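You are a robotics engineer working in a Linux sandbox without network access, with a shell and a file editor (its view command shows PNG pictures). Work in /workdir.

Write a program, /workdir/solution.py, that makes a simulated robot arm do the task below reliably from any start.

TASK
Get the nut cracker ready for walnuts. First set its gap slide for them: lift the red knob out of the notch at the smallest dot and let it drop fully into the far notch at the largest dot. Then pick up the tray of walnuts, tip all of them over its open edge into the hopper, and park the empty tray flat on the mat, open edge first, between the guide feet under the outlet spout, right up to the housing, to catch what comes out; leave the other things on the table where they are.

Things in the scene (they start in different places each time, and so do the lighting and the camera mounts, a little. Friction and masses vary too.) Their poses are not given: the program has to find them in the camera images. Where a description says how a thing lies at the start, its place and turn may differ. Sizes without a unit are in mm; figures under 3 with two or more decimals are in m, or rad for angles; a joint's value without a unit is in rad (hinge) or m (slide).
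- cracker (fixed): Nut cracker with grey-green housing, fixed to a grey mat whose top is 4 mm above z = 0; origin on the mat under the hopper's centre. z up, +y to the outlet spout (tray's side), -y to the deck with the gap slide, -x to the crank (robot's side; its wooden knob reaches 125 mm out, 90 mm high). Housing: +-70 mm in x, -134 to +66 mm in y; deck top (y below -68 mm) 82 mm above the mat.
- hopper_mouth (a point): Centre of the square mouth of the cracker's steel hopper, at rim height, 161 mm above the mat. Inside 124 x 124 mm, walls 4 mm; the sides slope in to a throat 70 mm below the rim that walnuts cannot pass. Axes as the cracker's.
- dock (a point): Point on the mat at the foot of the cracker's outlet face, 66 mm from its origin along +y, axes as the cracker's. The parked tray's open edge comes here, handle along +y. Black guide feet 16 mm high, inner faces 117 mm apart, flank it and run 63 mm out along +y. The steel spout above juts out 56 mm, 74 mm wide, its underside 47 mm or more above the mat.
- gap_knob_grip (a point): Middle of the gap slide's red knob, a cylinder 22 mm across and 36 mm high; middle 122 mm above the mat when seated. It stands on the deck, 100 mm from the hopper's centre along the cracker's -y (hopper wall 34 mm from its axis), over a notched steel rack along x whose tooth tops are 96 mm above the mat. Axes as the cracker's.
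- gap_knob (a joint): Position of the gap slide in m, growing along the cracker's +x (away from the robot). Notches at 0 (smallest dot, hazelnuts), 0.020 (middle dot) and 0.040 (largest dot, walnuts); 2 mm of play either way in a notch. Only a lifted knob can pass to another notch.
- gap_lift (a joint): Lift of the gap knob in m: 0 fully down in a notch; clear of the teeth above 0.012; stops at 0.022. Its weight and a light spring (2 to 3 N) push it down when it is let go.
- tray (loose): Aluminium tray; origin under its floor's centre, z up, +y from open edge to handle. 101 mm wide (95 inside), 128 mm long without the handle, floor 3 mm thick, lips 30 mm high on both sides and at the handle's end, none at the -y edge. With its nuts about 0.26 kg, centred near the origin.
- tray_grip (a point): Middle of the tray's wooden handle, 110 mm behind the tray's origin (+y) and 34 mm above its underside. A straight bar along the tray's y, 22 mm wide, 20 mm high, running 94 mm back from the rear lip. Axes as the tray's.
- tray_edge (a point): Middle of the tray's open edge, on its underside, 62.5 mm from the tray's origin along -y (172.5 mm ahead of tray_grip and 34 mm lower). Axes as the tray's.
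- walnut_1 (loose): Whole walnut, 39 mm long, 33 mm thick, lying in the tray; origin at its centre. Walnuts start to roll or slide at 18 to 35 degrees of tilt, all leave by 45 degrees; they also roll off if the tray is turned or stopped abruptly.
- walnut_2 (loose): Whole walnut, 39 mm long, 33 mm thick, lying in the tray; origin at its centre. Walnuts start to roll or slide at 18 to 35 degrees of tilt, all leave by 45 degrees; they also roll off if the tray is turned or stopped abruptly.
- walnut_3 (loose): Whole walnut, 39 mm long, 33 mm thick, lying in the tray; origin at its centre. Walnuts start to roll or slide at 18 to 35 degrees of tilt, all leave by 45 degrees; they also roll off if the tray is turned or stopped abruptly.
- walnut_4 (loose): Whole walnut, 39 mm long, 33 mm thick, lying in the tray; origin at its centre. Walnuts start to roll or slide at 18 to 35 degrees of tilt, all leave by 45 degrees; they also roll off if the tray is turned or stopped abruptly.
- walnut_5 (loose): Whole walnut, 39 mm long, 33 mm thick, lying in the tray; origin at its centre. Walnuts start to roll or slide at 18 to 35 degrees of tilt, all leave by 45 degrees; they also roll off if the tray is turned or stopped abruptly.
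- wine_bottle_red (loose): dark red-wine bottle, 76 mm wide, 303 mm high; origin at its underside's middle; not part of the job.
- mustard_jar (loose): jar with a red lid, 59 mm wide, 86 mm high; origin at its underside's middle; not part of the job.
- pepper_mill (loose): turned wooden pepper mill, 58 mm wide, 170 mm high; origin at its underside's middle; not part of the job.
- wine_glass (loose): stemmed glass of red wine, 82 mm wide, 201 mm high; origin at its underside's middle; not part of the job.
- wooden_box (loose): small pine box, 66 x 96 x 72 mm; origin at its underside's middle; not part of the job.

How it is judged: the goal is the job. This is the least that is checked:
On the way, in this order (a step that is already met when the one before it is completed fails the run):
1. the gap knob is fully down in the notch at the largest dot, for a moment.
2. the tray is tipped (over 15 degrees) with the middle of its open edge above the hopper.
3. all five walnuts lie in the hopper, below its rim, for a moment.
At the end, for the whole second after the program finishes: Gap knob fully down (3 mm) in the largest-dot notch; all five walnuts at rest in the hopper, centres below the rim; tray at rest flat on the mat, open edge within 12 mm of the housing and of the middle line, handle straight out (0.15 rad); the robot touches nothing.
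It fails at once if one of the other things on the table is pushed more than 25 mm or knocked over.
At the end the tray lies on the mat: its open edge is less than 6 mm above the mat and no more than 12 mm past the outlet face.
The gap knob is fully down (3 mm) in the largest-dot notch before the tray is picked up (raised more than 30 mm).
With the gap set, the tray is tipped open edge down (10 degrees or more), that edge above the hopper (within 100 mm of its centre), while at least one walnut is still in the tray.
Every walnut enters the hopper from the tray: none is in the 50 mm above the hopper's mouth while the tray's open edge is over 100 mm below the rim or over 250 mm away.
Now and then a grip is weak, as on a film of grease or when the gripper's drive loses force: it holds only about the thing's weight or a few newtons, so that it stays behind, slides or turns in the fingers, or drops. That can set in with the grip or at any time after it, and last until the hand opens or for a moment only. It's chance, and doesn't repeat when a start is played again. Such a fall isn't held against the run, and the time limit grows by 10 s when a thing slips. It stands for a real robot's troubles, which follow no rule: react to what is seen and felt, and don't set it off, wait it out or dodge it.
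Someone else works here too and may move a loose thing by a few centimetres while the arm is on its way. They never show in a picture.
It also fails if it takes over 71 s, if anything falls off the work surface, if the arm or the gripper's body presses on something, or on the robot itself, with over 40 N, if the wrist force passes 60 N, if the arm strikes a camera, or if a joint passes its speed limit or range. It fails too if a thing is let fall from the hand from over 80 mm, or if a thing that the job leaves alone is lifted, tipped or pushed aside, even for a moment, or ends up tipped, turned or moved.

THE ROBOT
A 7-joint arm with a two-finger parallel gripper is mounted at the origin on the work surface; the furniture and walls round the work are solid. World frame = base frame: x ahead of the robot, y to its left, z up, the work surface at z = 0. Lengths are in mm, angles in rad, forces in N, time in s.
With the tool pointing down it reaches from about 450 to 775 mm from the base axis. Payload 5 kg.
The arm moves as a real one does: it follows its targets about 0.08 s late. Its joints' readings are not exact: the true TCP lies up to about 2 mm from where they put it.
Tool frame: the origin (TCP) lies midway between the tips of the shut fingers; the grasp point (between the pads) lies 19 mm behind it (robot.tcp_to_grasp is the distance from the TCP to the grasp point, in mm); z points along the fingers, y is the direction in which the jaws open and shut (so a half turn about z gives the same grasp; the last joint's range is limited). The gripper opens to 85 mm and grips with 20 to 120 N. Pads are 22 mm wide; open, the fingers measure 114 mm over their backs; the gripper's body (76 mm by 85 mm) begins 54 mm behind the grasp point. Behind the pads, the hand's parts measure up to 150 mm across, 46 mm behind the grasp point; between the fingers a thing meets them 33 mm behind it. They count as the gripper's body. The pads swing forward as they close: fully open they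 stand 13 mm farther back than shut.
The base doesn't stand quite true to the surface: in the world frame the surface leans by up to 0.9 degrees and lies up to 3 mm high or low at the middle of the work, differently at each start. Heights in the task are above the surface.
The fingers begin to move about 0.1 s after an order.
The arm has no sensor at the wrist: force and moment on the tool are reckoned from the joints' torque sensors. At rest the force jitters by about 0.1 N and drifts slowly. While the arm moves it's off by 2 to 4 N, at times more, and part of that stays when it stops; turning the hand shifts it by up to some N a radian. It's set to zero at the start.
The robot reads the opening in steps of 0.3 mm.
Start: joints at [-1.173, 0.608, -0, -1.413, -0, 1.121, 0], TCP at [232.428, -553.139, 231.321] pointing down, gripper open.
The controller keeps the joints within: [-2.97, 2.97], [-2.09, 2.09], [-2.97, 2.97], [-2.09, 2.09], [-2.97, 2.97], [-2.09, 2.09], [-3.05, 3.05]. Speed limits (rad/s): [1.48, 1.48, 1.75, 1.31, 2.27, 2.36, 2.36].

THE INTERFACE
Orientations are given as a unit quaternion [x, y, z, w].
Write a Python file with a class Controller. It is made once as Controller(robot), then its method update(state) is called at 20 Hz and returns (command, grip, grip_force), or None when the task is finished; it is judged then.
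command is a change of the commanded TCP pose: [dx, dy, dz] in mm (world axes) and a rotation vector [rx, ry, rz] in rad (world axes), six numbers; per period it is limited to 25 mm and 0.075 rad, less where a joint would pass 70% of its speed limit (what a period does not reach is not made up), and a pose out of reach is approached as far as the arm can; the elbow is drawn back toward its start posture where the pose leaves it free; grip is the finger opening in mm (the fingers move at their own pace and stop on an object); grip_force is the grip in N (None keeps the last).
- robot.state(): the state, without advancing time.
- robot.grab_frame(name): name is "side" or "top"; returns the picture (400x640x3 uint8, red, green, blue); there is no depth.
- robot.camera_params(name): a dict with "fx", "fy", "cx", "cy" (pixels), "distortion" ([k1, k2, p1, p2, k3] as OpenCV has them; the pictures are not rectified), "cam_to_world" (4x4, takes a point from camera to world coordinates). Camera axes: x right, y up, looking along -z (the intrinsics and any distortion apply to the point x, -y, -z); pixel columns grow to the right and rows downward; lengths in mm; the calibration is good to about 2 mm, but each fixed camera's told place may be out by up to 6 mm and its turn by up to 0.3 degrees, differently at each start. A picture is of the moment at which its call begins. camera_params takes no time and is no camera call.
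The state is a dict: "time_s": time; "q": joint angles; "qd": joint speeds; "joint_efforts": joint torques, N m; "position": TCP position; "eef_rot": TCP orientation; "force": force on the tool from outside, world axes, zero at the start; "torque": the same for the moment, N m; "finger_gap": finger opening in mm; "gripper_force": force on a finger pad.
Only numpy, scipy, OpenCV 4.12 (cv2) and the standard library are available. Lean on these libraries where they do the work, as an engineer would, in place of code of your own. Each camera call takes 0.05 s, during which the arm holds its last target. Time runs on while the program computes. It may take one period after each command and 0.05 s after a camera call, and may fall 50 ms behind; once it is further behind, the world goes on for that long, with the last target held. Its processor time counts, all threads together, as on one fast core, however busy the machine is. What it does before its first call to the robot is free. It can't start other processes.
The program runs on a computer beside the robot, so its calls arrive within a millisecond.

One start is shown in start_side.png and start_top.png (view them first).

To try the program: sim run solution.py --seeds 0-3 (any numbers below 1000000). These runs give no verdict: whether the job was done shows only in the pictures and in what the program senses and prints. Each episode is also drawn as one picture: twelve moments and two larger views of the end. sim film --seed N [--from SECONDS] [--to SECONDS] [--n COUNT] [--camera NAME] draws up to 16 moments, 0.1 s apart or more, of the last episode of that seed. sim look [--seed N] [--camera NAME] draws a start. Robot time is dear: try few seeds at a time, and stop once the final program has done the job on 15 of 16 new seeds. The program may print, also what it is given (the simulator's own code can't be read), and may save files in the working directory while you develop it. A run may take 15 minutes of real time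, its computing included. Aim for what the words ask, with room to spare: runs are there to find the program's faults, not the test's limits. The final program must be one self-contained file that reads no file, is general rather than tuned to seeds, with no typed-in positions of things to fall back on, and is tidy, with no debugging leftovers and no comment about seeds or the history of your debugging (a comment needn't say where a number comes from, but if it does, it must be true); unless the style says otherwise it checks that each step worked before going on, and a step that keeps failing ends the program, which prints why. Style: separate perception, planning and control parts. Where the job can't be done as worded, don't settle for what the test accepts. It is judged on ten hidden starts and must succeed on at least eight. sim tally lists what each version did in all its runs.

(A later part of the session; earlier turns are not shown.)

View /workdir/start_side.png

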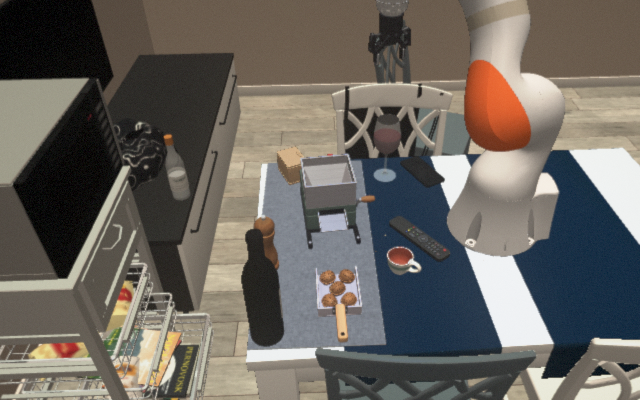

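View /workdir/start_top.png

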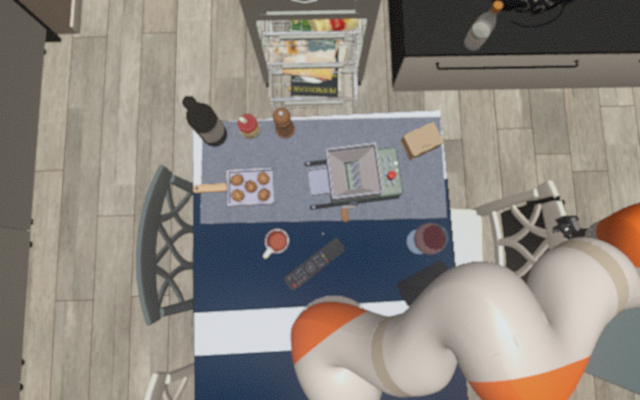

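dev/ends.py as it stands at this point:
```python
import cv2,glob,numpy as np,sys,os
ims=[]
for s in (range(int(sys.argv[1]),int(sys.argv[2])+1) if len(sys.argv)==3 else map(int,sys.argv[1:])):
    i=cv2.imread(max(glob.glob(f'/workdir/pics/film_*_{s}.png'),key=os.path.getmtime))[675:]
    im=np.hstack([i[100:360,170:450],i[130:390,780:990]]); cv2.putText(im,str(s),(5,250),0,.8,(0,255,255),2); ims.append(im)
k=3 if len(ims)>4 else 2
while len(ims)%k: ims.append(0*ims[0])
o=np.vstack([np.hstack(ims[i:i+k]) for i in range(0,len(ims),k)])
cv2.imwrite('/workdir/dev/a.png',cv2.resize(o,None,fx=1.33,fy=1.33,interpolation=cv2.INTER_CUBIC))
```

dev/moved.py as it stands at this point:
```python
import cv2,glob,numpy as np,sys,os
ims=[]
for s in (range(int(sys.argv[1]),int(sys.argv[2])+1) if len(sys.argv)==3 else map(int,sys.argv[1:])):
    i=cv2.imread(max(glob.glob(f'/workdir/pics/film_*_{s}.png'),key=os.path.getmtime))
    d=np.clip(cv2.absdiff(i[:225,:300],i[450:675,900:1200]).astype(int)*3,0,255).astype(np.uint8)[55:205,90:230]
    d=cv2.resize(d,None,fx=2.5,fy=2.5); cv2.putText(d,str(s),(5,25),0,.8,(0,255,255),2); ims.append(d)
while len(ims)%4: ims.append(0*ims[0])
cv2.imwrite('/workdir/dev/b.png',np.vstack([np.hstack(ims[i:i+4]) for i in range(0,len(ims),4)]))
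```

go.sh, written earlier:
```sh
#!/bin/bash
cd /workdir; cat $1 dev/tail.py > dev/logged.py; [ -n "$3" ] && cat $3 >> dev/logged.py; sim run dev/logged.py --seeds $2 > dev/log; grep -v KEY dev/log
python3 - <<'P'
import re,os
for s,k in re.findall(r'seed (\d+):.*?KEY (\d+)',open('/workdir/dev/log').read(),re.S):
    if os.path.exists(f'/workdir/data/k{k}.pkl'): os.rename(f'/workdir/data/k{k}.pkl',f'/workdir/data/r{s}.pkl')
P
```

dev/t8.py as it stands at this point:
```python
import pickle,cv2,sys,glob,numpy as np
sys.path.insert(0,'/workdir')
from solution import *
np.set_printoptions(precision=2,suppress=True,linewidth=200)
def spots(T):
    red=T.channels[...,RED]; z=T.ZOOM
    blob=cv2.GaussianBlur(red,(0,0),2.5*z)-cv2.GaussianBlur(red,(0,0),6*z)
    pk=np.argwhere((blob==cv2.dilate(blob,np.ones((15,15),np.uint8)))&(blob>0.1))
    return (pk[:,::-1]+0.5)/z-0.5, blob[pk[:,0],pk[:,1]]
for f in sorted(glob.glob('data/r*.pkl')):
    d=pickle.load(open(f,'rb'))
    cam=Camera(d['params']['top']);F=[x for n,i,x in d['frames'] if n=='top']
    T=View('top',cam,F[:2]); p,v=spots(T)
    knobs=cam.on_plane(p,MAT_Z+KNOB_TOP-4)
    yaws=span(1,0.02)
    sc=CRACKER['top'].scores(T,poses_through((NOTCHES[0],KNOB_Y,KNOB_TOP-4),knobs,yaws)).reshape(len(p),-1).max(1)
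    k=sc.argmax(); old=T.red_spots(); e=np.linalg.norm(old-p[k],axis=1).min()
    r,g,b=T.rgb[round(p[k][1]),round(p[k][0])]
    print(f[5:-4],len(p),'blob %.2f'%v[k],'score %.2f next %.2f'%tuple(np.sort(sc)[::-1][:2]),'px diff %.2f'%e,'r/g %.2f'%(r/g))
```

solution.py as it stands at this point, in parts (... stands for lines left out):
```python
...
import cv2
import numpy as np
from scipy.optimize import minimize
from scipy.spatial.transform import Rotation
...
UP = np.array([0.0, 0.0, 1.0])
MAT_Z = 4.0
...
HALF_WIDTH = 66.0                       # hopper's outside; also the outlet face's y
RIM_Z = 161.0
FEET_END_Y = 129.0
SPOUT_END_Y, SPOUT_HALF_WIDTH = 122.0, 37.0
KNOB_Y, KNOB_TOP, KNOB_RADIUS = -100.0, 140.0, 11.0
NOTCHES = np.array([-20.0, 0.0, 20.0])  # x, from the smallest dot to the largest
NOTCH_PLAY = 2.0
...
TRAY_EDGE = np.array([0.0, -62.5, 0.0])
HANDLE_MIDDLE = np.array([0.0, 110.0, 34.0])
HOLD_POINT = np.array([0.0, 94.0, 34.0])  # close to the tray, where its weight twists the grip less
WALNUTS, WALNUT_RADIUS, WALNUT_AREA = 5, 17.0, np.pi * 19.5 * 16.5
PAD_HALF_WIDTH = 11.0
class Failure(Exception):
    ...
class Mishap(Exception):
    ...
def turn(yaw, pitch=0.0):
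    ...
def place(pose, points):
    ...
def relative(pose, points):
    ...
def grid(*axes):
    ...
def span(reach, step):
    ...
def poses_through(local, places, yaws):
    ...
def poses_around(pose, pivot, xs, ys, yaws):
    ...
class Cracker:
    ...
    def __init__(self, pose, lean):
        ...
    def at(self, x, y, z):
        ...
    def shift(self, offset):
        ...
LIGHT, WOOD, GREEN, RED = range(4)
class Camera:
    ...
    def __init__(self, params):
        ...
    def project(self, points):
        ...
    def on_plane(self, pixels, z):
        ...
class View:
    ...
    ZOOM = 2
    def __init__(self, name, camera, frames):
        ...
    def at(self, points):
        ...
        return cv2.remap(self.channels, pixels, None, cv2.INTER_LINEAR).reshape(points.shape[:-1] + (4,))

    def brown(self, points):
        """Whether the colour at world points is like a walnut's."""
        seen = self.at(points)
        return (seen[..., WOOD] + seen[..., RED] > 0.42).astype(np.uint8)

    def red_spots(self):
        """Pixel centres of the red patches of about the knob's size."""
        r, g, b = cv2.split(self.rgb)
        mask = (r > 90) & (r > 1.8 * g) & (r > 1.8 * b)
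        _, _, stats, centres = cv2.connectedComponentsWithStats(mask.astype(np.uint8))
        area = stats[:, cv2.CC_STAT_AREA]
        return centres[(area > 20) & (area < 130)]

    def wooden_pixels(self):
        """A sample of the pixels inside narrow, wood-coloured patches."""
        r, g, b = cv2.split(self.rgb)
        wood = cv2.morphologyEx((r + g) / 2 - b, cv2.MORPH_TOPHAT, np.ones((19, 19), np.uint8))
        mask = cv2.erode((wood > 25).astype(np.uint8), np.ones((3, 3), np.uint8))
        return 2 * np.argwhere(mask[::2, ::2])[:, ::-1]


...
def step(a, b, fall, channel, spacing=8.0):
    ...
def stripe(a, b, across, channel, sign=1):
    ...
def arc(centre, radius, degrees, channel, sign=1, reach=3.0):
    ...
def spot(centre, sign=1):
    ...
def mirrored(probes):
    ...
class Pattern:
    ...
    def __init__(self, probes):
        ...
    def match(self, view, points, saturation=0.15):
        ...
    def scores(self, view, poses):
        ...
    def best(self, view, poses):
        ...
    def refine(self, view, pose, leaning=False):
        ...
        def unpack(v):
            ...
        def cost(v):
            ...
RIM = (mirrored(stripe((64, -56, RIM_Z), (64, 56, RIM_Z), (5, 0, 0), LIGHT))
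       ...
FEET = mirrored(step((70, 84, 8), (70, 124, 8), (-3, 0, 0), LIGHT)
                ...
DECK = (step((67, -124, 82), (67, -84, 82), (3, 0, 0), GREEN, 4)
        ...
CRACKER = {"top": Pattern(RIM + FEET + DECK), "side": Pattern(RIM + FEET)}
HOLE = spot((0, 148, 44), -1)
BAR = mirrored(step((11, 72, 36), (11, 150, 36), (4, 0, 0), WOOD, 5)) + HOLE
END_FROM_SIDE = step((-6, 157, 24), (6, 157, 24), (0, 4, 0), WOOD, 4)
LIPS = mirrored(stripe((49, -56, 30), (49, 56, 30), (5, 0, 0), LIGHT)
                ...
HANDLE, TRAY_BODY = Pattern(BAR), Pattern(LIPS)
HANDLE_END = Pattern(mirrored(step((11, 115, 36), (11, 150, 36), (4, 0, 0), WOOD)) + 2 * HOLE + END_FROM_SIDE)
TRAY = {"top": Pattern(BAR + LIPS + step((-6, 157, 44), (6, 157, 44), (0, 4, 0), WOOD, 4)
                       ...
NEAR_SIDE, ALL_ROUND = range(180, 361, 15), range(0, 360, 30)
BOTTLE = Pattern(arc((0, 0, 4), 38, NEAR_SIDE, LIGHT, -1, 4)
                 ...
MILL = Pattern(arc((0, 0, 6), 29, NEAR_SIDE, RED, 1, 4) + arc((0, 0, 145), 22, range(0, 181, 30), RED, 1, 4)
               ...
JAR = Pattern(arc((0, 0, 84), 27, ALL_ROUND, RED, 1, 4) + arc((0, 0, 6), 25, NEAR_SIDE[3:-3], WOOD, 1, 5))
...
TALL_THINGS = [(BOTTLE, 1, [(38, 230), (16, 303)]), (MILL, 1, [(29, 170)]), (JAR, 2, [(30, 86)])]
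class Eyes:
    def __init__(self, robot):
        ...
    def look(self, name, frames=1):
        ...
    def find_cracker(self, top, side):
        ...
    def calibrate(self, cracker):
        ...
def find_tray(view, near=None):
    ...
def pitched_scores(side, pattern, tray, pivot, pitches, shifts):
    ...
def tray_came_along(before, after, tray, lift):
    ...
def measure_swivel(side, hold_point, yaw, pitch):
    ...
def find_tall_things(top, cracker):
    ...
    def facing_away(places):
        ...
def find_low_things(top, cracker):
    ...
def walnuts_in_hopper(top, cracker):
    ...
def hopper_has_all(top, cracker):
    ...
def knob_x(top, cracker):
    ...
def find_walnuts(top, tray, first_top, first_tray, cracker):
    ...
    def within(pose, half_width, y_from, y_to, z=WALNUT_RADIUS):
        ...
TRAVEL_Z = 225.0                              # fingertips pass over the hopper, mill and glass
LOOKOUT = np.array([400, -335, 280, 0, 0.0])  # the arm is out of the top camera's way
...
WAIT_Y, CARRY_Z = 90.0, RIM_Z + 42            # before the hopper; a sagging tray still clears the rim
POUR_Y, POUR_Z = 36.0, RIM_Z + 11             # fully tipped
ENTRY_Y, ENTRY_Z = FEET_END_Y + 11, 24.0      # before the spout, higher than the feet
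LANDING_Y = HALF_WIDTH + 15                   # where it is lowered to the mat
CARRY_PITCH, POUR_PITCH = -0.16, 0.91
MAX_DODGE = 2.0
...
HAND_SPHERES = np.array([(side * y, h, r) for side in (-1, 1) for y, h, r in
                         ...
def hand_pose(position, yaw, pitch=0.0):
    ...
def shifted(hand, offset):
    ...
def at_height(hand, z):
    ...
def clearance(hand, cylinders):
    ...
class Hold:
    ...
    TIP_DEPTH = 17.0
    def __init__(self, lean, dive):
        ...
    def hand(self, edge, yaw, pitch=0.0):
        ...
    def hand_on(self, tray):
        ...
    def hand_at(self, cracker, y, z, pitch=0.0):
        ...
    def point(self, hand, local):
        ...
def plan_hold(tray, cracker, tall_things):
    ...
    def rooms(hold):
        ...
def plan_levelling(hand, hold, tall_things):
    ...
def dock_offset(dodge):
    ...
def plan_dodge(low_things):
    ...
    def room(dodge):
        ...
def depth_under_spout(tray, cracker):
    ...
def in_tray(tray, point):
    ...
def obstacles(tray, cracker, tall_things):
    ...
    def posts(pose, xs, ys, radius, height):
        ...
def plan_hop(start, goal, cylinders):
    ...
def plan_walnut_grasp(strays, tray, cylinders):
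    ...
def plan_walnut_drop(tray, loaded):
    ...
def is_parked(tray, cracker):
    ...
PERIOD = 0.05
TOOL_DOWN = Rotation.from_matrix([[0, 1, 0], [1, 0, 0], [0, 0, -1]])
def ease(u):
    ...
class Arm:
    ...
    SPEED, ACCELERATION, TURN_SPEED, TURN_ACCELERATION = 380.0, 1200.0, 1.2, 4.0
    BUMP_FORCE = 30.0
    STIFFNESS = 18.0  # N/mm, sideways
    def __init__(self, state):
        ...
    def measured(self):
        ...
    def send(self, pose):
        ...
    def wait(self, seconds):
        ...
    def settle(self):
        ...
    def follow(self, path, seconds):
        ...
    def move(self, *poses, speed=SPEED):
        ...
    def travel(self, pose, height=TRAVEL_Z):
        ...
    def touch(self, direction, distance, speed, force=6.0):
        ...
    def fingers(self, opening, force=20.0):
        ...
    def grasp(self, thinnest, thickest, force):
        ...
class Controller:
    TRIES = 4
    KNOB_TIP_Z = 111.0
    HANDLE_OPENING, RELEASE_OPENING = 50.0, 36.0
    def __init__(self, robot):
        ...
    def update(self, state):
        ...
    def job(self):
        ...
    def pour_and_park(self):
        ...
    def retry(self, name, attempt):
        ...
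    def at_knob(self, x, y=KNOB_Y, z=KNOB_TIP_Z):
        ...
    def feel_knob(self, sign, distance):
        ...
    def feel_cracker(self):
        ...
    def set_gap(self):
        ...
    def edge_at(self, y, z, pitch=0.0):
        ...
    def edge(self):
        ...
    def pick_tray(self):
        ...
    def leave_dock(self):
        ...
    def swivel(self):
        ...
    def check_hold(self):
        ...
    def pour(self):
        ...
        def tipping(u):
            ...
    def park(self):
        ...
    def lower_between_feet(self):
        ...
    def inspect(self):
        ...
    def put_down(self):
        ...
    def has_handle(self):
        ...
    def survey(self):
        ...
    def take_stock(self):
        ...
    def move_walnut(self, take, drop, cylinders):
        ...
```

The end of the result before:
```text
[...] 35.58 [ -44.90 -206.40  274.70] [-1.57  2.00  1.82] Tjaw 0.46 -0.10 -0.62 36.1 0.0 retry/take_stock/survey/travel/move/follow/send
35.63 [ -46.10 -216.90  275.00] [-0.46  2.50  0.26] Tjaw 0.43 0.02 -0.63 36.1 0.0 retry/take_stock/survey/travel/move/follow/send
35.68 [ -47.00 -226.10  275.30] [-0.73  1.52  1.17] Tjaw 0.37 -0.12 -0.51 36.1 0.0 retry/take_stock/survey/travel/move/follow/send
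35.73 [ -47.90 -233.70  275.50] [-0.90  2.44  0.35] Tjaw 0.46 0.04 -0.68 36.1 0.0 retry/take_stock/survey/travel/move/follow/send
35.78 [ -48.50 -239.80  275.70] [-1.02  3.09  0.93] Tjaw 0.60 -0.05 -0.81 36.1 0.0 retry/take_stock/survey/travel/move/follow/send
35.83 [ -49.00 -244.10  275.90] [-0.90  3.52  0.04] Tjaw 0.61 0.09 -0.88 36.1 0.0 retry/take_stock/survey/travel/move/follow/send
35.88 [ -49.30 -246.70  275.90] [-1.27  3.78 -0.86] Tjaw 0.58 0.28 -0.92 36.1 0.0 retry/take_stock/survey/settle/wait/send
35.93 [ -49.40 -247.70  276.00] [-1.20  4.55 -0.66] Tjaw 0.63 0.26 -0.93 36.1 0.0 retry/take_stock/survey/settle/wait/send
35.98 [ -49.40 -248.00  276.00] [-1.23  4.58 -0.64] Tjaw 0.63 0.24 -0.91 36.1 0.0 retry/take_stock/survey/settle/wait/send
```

```bash
cd /workdir && python3 - <<'P'
s=open('solution.py').read()
a=s[s.index('    def red_spots(self):'):s.index('    def wooden_pixels(self):')]
s=s.replace(a,'''    def red_spots(self):
        """Pixel centres of the patches of about the knob's size that are redder than their surroundings."""
        inner, outer = (cv2.GaussianBlur(self.channels[..., RED], (0, 0), sigma * self.ZOOM) for sigma in (2.5, 6))
        blobs = inner - outer
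        peaks = (blobs == cv2.dilate(blobs, np.ones((15, 15), np.uint8))) & (blobs > 0.1)
        return (np.argwhere(peaks)[:, ::-1] + 0.5) / self.ZOOM - 0.5

''')
open('solution.py','w').write(s)
P
awk 'length>120' solution.py; dev/go.sh solution.py 415
cat > dev/t9.py <<'P'
import pickle,cv2,sys,glob,numpy as np
sys.path.insert(0,'/workdir')
from solution import *
import solution
class R:
    def __init__(s,d): s.d=d
    def camera_params(s,n): return s.d['params'][n]
for f in sorted(glob.glob('data/r*.pkl')):
    d=pickle.load(open(f,'rb'))
    if not d['cracker']: continue
    e=Eyes(R(d)); F={c:[x for n,i,x in d['frames'] if n==c] for c in ('top','side')}
    T,S=(View(c,e.cameras[c],F[c][:2]) for c in ('top','side'))
    c=e.find_cracker(T,S); true=Cracker(*d['cracker']); e.calibrate(true)
    sc=[CRACKER[v.name].scores(v,true.pose[None])[0] for v in (T,S)]
    t=find_tray(T); ts=TRAY['top'].scores(T,t[None])[0]; t2=find_tray(S,t); ss=TRAY['side'].scores(S,t2[None])[0]
    k=knob_x(View('top',e.cameras['top'],F['top'][-1:]),true)
    print(f[5:-4],'err',(c.pose-true.pose)[:2].round(1),'cr %.2f %.2f tray %.2f %.2f'%(*sc,ts,ss),'nuts %d'%sum(in_tray(t,w) for w in find_walnuts(T,t,T,t,true)),'tall',len(find_tall_things(T,true)),'knob',k if k is None else round(k,1))
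P
python3 dev/t9.py
```

```text
seed 415: ran (35.56 s, 0.51 s of it while the program computed)
  peaks (forces smoothed over 0.04 s; joint_speed as a share of its limit): {'wrist_N': 14.86, 'joint_speed': 0.52}
  printed:
    m0.99 m0.98 sw -0.0 hopper 4.05
    sw 0.04 hopper 4.05
    down [-0.1 80.7  3.4] lean 0 0
    parked [-1.4  3.7] -0.008
    knob 19.3
    Done: the gap is set, the walnuts are in the hopper and the tray is parked.
seed 415 drawn, picture: /workdir/pics/film_106_415.png
1 run
r0 err [-0.4  3.7] cr 0.63 0.63 tray 0.66 0.89 nuts 5 tall 5 knob 17.5
r1 err [-3.9  6. ] cr 0.49 0.55 tray 0.66 0.90 nuts 5 tall 5 knob 19.0
r10 err [-0.5  5.6] cr 0.52 0.57 tray 0.64 0.81 nuts 5 tall 5 knob 16.2
r100 err [ 0.5 -5.7] cr 0.55 0.55 tray 0.66 0.91 nuts 5 tall 5 knob 19.0
r101 err [-0.9 -1.1] cr 0.62 0.55 tray 0.69 0.90 nuts 5 tall 5 knob 17.1
r102 err [2.8 2. ] cr 0.53 0.55 tray 0.61 0.89 nuts 5 tall 5 knob 17.5
r103 err [-2.5 12.6] cr 0.66 0.68 tray 0.70 0.89 nuts 5 tall 5 knob 18.6
r104 err [-7.1  1.5] cr 0.49 0.46 tray 0.63 0.91 nuts 5 tall 5 knob 18.4
r105 err [-0.9  5.2] cr 0.58 0.58 tray 0.67 0.91 nuts 5 tall 5 knob 19.9
r106 err [-2.4 -2.9] cr 0.55 0.48 tray 0.59 0.87 nuts 5 tall 5 knob 16.9
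r107 err [-1.3 -3.4] cr 0.59 0.65 tray 0.69 0.87 nuts 5 tall 5 knob 18.6
r11 err [2.2 1.1] cr 0.63 0.52 tray 0.67 0.81 nuts 5 tall 5 knob 14.9
r15 err [-1.6  6.2] cr 0.50 0.77 tray 0.69 0.90 nuts 5 tall 5 knob 18.6
r16 err [-0.4 -6.2] cr 0.48 0.56 tray 0.61 0.88 nuts 5 tall 5 knob 17.2
r17 err [-5.2  2.2] cr 0.57 0.55 tray 0.64 0.89 nuts 5 tall 5 knob 18.4
r18 err [-0.5  7.9] cr 0.66 0.62 tray 0.65 0.91 nuts 5 tall 5 knob 17.8
r19 err [3.8 8.2] cr 0.54 0.69 tray 0.63 0.80 nuts 5 tall 5 knob 16.1
r2 err [5.4 7. ] cr 0.57 0.65 tray 0.64 0.89 nuts 5 tall 5 knob 15.8
r3 err [-2.2 -2.4] cr 0.61 0.52 tray 0.61 0.88 nuts 5 tall 5 knob 17.4
r304 err [-2.3  2. ] cr 0.47 0.44 tray 0.59 0.90 nuts 5 tall 5 knob 18.7
r311 err [1.  4.5] cr 0.56 0.54 tray 0.56 0.87 nuts 5 tall 5 knob 18.5
r313 err [1.1 7.2] cr 0.51 0.55 tray 0.62 0.89 nuts 5 tall 5 knob 17.1
r316 err [-3.4 -1.3] cr 0.54 0.36 tray 0.60 0.81 nuts 5 tall 5 knob 18.2
r343 err [-6.6  4.8] cr 0.62 0.63 tray 0.59 0.83 nuts 5 tall 5 knob 17.9
r4 err [-2.   2.9] cr 0.56 0.52 tray 0.66 0.77 nuts 5 tall 5 knob 18.0
r401 err [-4.8  3. ] cr 0.50 0.63 tray 0.63 0.91 nuts 5 tall 5 knob 19.4
r405 err [-3.1 -6.2] cr 0.71 0.65 tray 0.70 0.91 nuts 5 tall 5 knob 18.2
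r412 err [-1.7  5.3] cr 0.53 0.60 tray 0.67 0.89 nuts 5 tall 5 knob 17.6
r415 err [ 0.3 -5.1] cr 0.55 0.54 tray 0.66 0.90 nuts 5 tall 5 knob 19.3
r5 err [-1.9  4.3] cr 0.56 0.62 tray 0.64 0.61 nuts 5 tall 5 knob 17.9
r6 err [-0.9 -0.5] cr 0.45 0.56 tray 0.62 0.84 nuts 5 tall 5 knob 20.0
r7 err [-1.1  1.8] cr 0.52 0.53 tray 0.65 0.90 nuts 5 tall 5 knob 18.4
r8 err [-2.9 -2.5] cr 0.61 0.64 tray 0.63 0.74 nuts 5 tall 5 knob 18.7
r9 err [4.3 4.9] cr 0.53 0.55 tray 0.66 0.87 nuts 5 tall 5 knob 16.8
```

```bash
cd /workdir && md5sum solution.py; sim run solution.py --seeds 500-507 | grep -v drawn; python3 dev/ends.py 500 507; python3 dev/moved.py 500 507
```

View /workdir/dev/a.png

View /workdir/dev/b.png

```text
09f7267cb2c445e49cb758142691eab5  solution.py
seed 500: ran (40.11 s, 0.66 s of it while the program computed)
  peaks (forces smoothed over 0.04 s; joint_speed as a share of its limit): {'wrist_N': 15.67, 'joint_speed': 0.51}
  printed:
    While picking up the tray: the grip gave way.
    Done: the gap is set, the walnuts are in the hopper and the tray is parked.
seed 501: ran (35.27 s, 0.52 s of it while the program computed)
  peaks (forces smoothed over 0.04 s; joint_speed as a share of its limit): {'wrist_N': 18.03, 'joint_speed': 0.53}
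  printed:
    Done: the gap is set, the walnuts are in the hopper and the tray is parked.
seed 502: ran (40.43 s, 0.78 s of it while the program computed)
  peaks (forces smoothed over 0.04 s; joint_speed as a share of its limit): {'wrist_N': 22.57, 'joint_speed': 0.53}
  printed:
    While picking up the tray: the grip gave way.
    Done: the gap is set, the walnuts are in the hopper and the tray is parked.
seed 503: ran (41.15 s, 0.8 s of it while the program computed)
  peaks (forces smoothed over 0.04 s; joint_speed as a share of its limit): {'wrist_N': 16.67, 'joint_speed': 0.48}
  printed:
    While picking up the tray: the grip gave way.
    Done: the gap is set, the walnuts are in the hopper and the tray is parked.
seed 504: ran (58.4 s, 1.05 s of it while the program computed)
  peaks (forces smoothed over 0.04 s; joint_speed as a share of its limit): {'wrist_N': 26.27, 'joint_speed': 0.51}
  printed:
    While picking up the tray: the grip gave way.
    With the tray: the tray lands on something above the mat.
    Done: the gap is set, the walnuts are in the hopper and the tray is parked.
seed 505: ran (34.87 s, 0.52 s of it while the program computed)
  peaks (forces smoothed over 0.04 s; joint_speed as a share of its limit): {'wrist_N': 15.81, 'joint_speed': 0.53}
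  printed:
    Done: the gap is set, the walnuts are in the hopper and the tray is parked.
seed 506: ran (36.01 s, 0.51 s of it while the program computed)
  peaks (forces smoothed over 0.04 s; joint_speed as a share of its limit): {'wrist_N': 18.93, 'joint_speed': 0.62}
  printed:
    Done: the gap is set, the walnuts are in the hopper and the tray is parked.
seed 507: ran (34.47 s, 0.47 s of it while the program computed)
  peaks (forces smoothed over 0.04 s; joint_speed as a share of its limit): {'wrist_N': 19.85, 'joint_speed': 0.52}
  printed:
    Done: the gap is set, the walnuts are in the hopper and the tray is parked.
8 run
```

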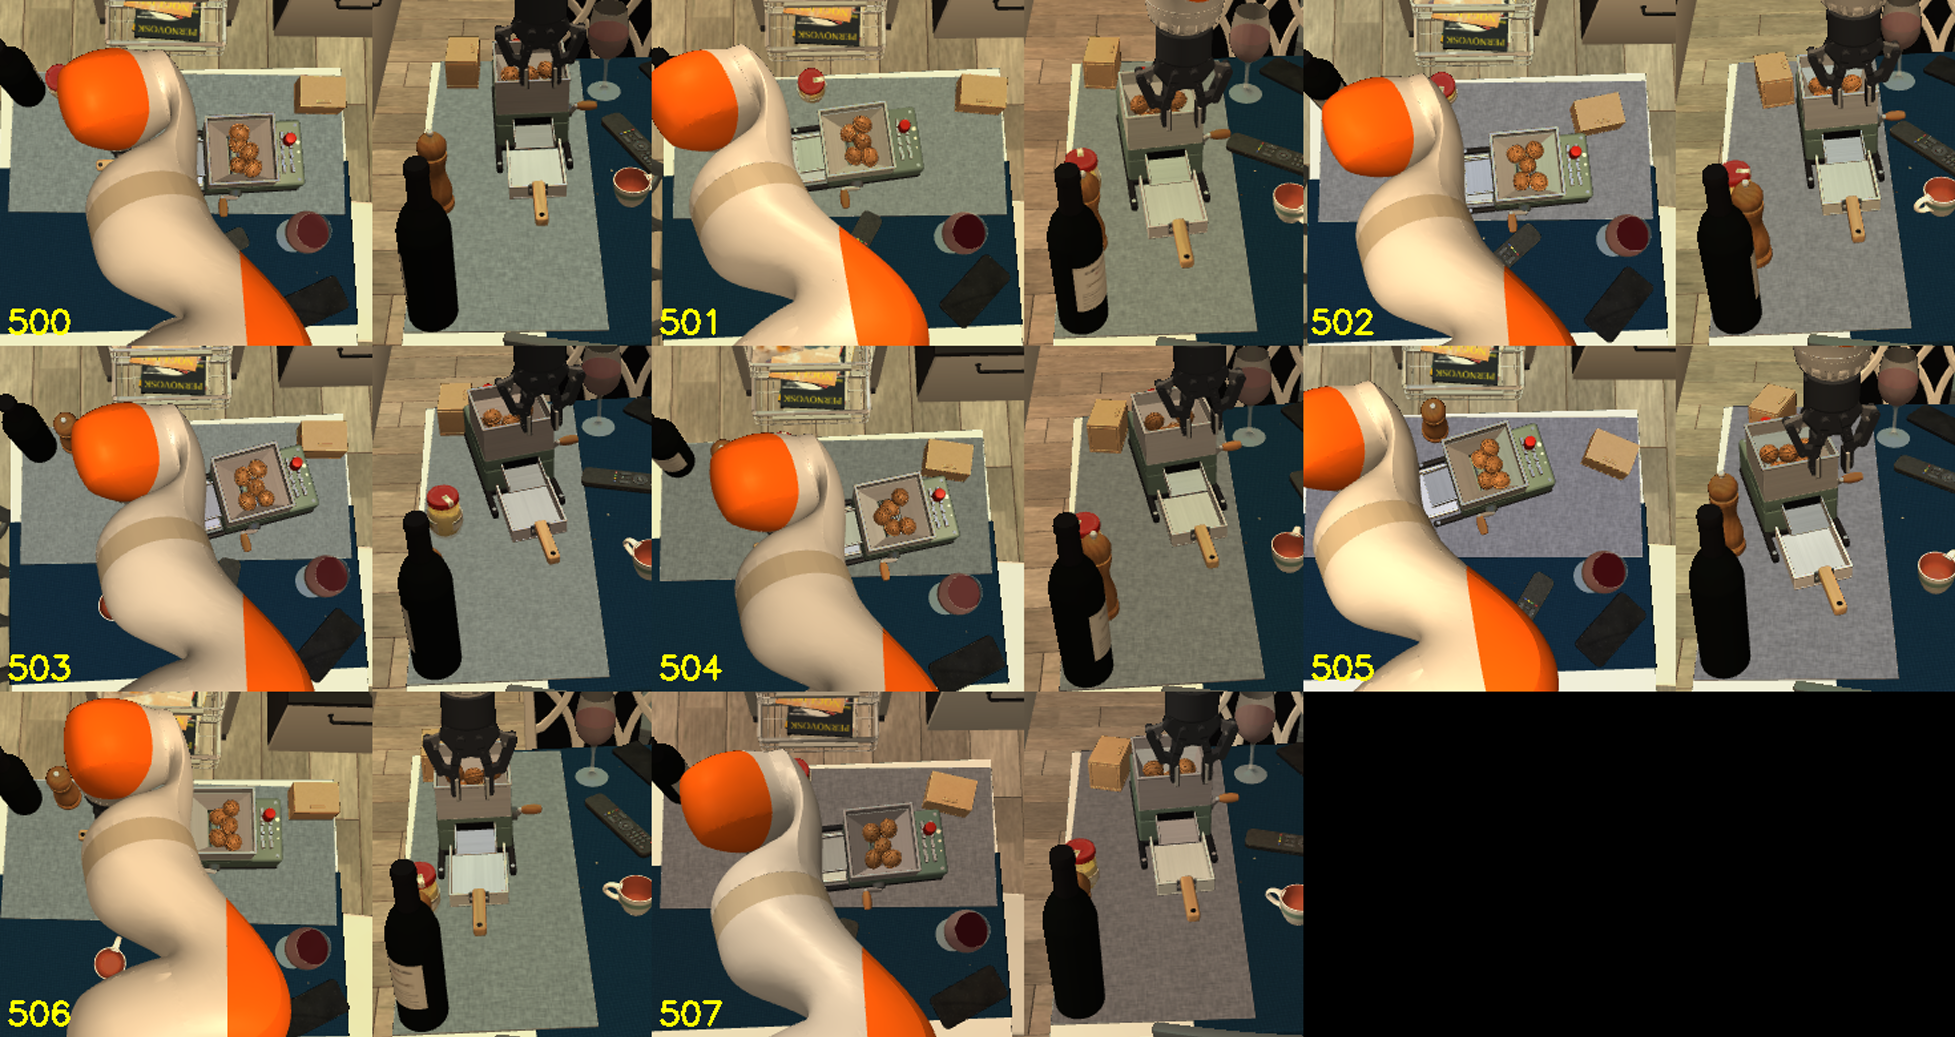

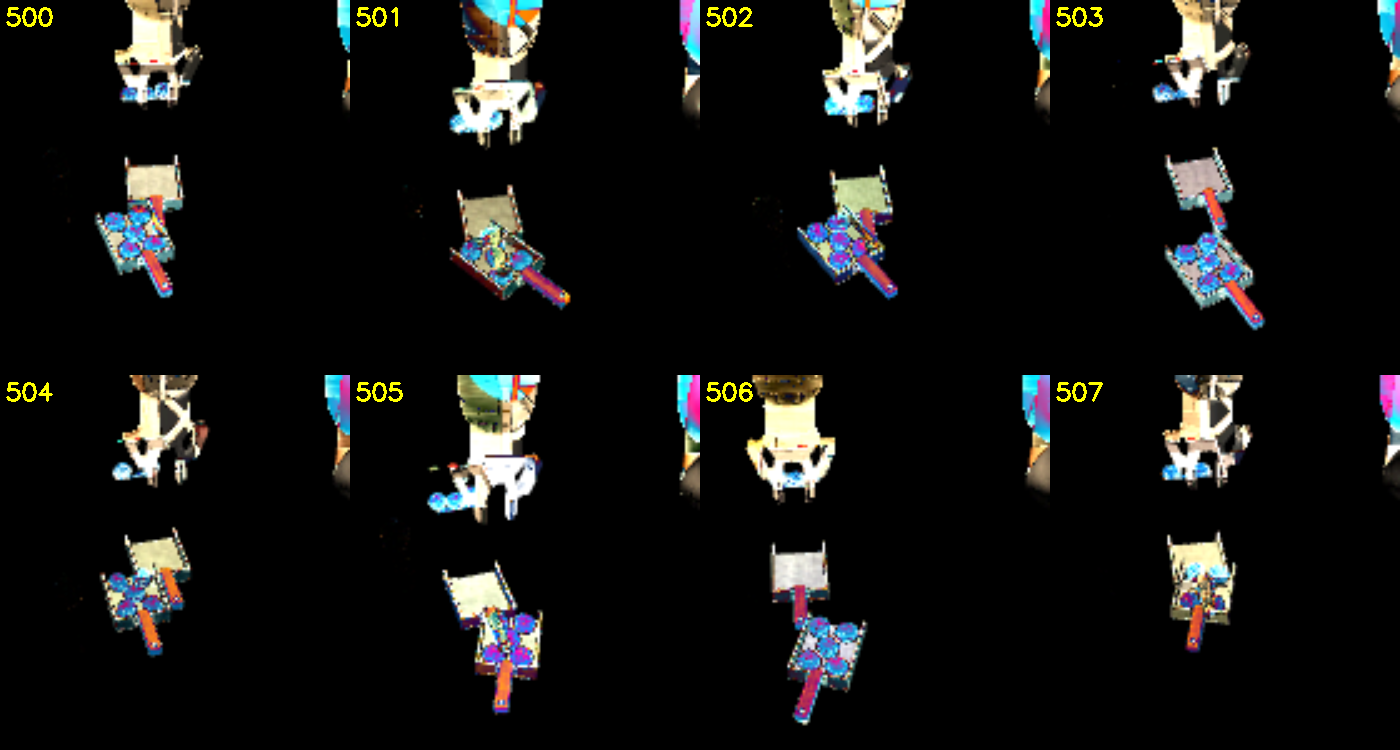

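```bash
cd /workdir && dev/go.sh solution.py 503-504 | grep -v drawn; python3 - <<'P'
import pickle
for s in (503,504):
    L=pickle.load(open(f'/workdir/data/r{s}.pkl','rb'))['log']
    for i,l in enumerate(L[:-1]):
        if 'grasp' in l['tag'] and 'grasp' not in L[i+1]['tag']:
            print(s,[(round(float(x['finger_gap']),1),round(float(x['gripper_force']))) for x in L[i-3:i+12]])
P
```

```text
seed 503: ran (40.85 s, 0.65 s of it while the program computed)
  peaks (forces smoothed over 0.04 s; joint_speed as a share of its limit): {'wrist_N': 16.65, 'joint_speed': 0.48}
  printed:
    While picking up the tray: the grip gave way.
    m0.98 m0.95 sw -0.02 hopper 4.56
    sw 0.02 hopper 4.56
    down [-0.2 80.9  7.1] lean 0 0
    parked [-2.2  3.4] -0.008
    knob 18.4
    Done: the gap is set, the walnuts are in the hopper and the tray is parked.
seed 504: ran (35.1 s, 0.5 s of it while the program computed)
  peaks (forces smoothed over 0.04 s; joint_speed as a share of its limit): {'wrist_N': 14.21, 'joint_speed': 0.51}
  printed:
    m0.98 m0.97 sw -0.0 hopper 4.72
    sw 0.04 hopper 4.72
    down [-0.1 80.6  4.9] lean 0 0
    parked [-1.3  3.5] -0.007
    knob 18.2
    Done: the gap is set, the walnuts are in the hopper and the tray is parked.
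2 run
503 [(36.7, 0), (29.2, 0), (21.7, 12), (19.9, 117), (19.9, 117), (19.9, 117), (20.5, 90), (21.7, 15), (22.0, 8), (22.0, 6), (22.0, 5), (22.0, 5), (22.0, 5), (22.0, 6), (22.0, 7)]
503 [(36.7, 0), (29.2, 0), (21.7, 11), (19.9, 117), (19.9, 117), (19.9, 117), (19.9, 117), (19.9, 118), (19.9, 118), (19.9, 118), (19.9, 118), (19.9, 118), (19.9, 118), (19.9, 118), (19.9, 118)]
504 [(36.7, 0), (29.2, 0), (21.7, 11), (20.2, 117), (20.2, 117), (20.2, 117), (20.2, 117), (20.2, 118), (20.2, 118), (20.2, 118), (20.2, 118), (20.2, 118), (20.2, 118), (20.2, 118), (20.2, 118)]
```

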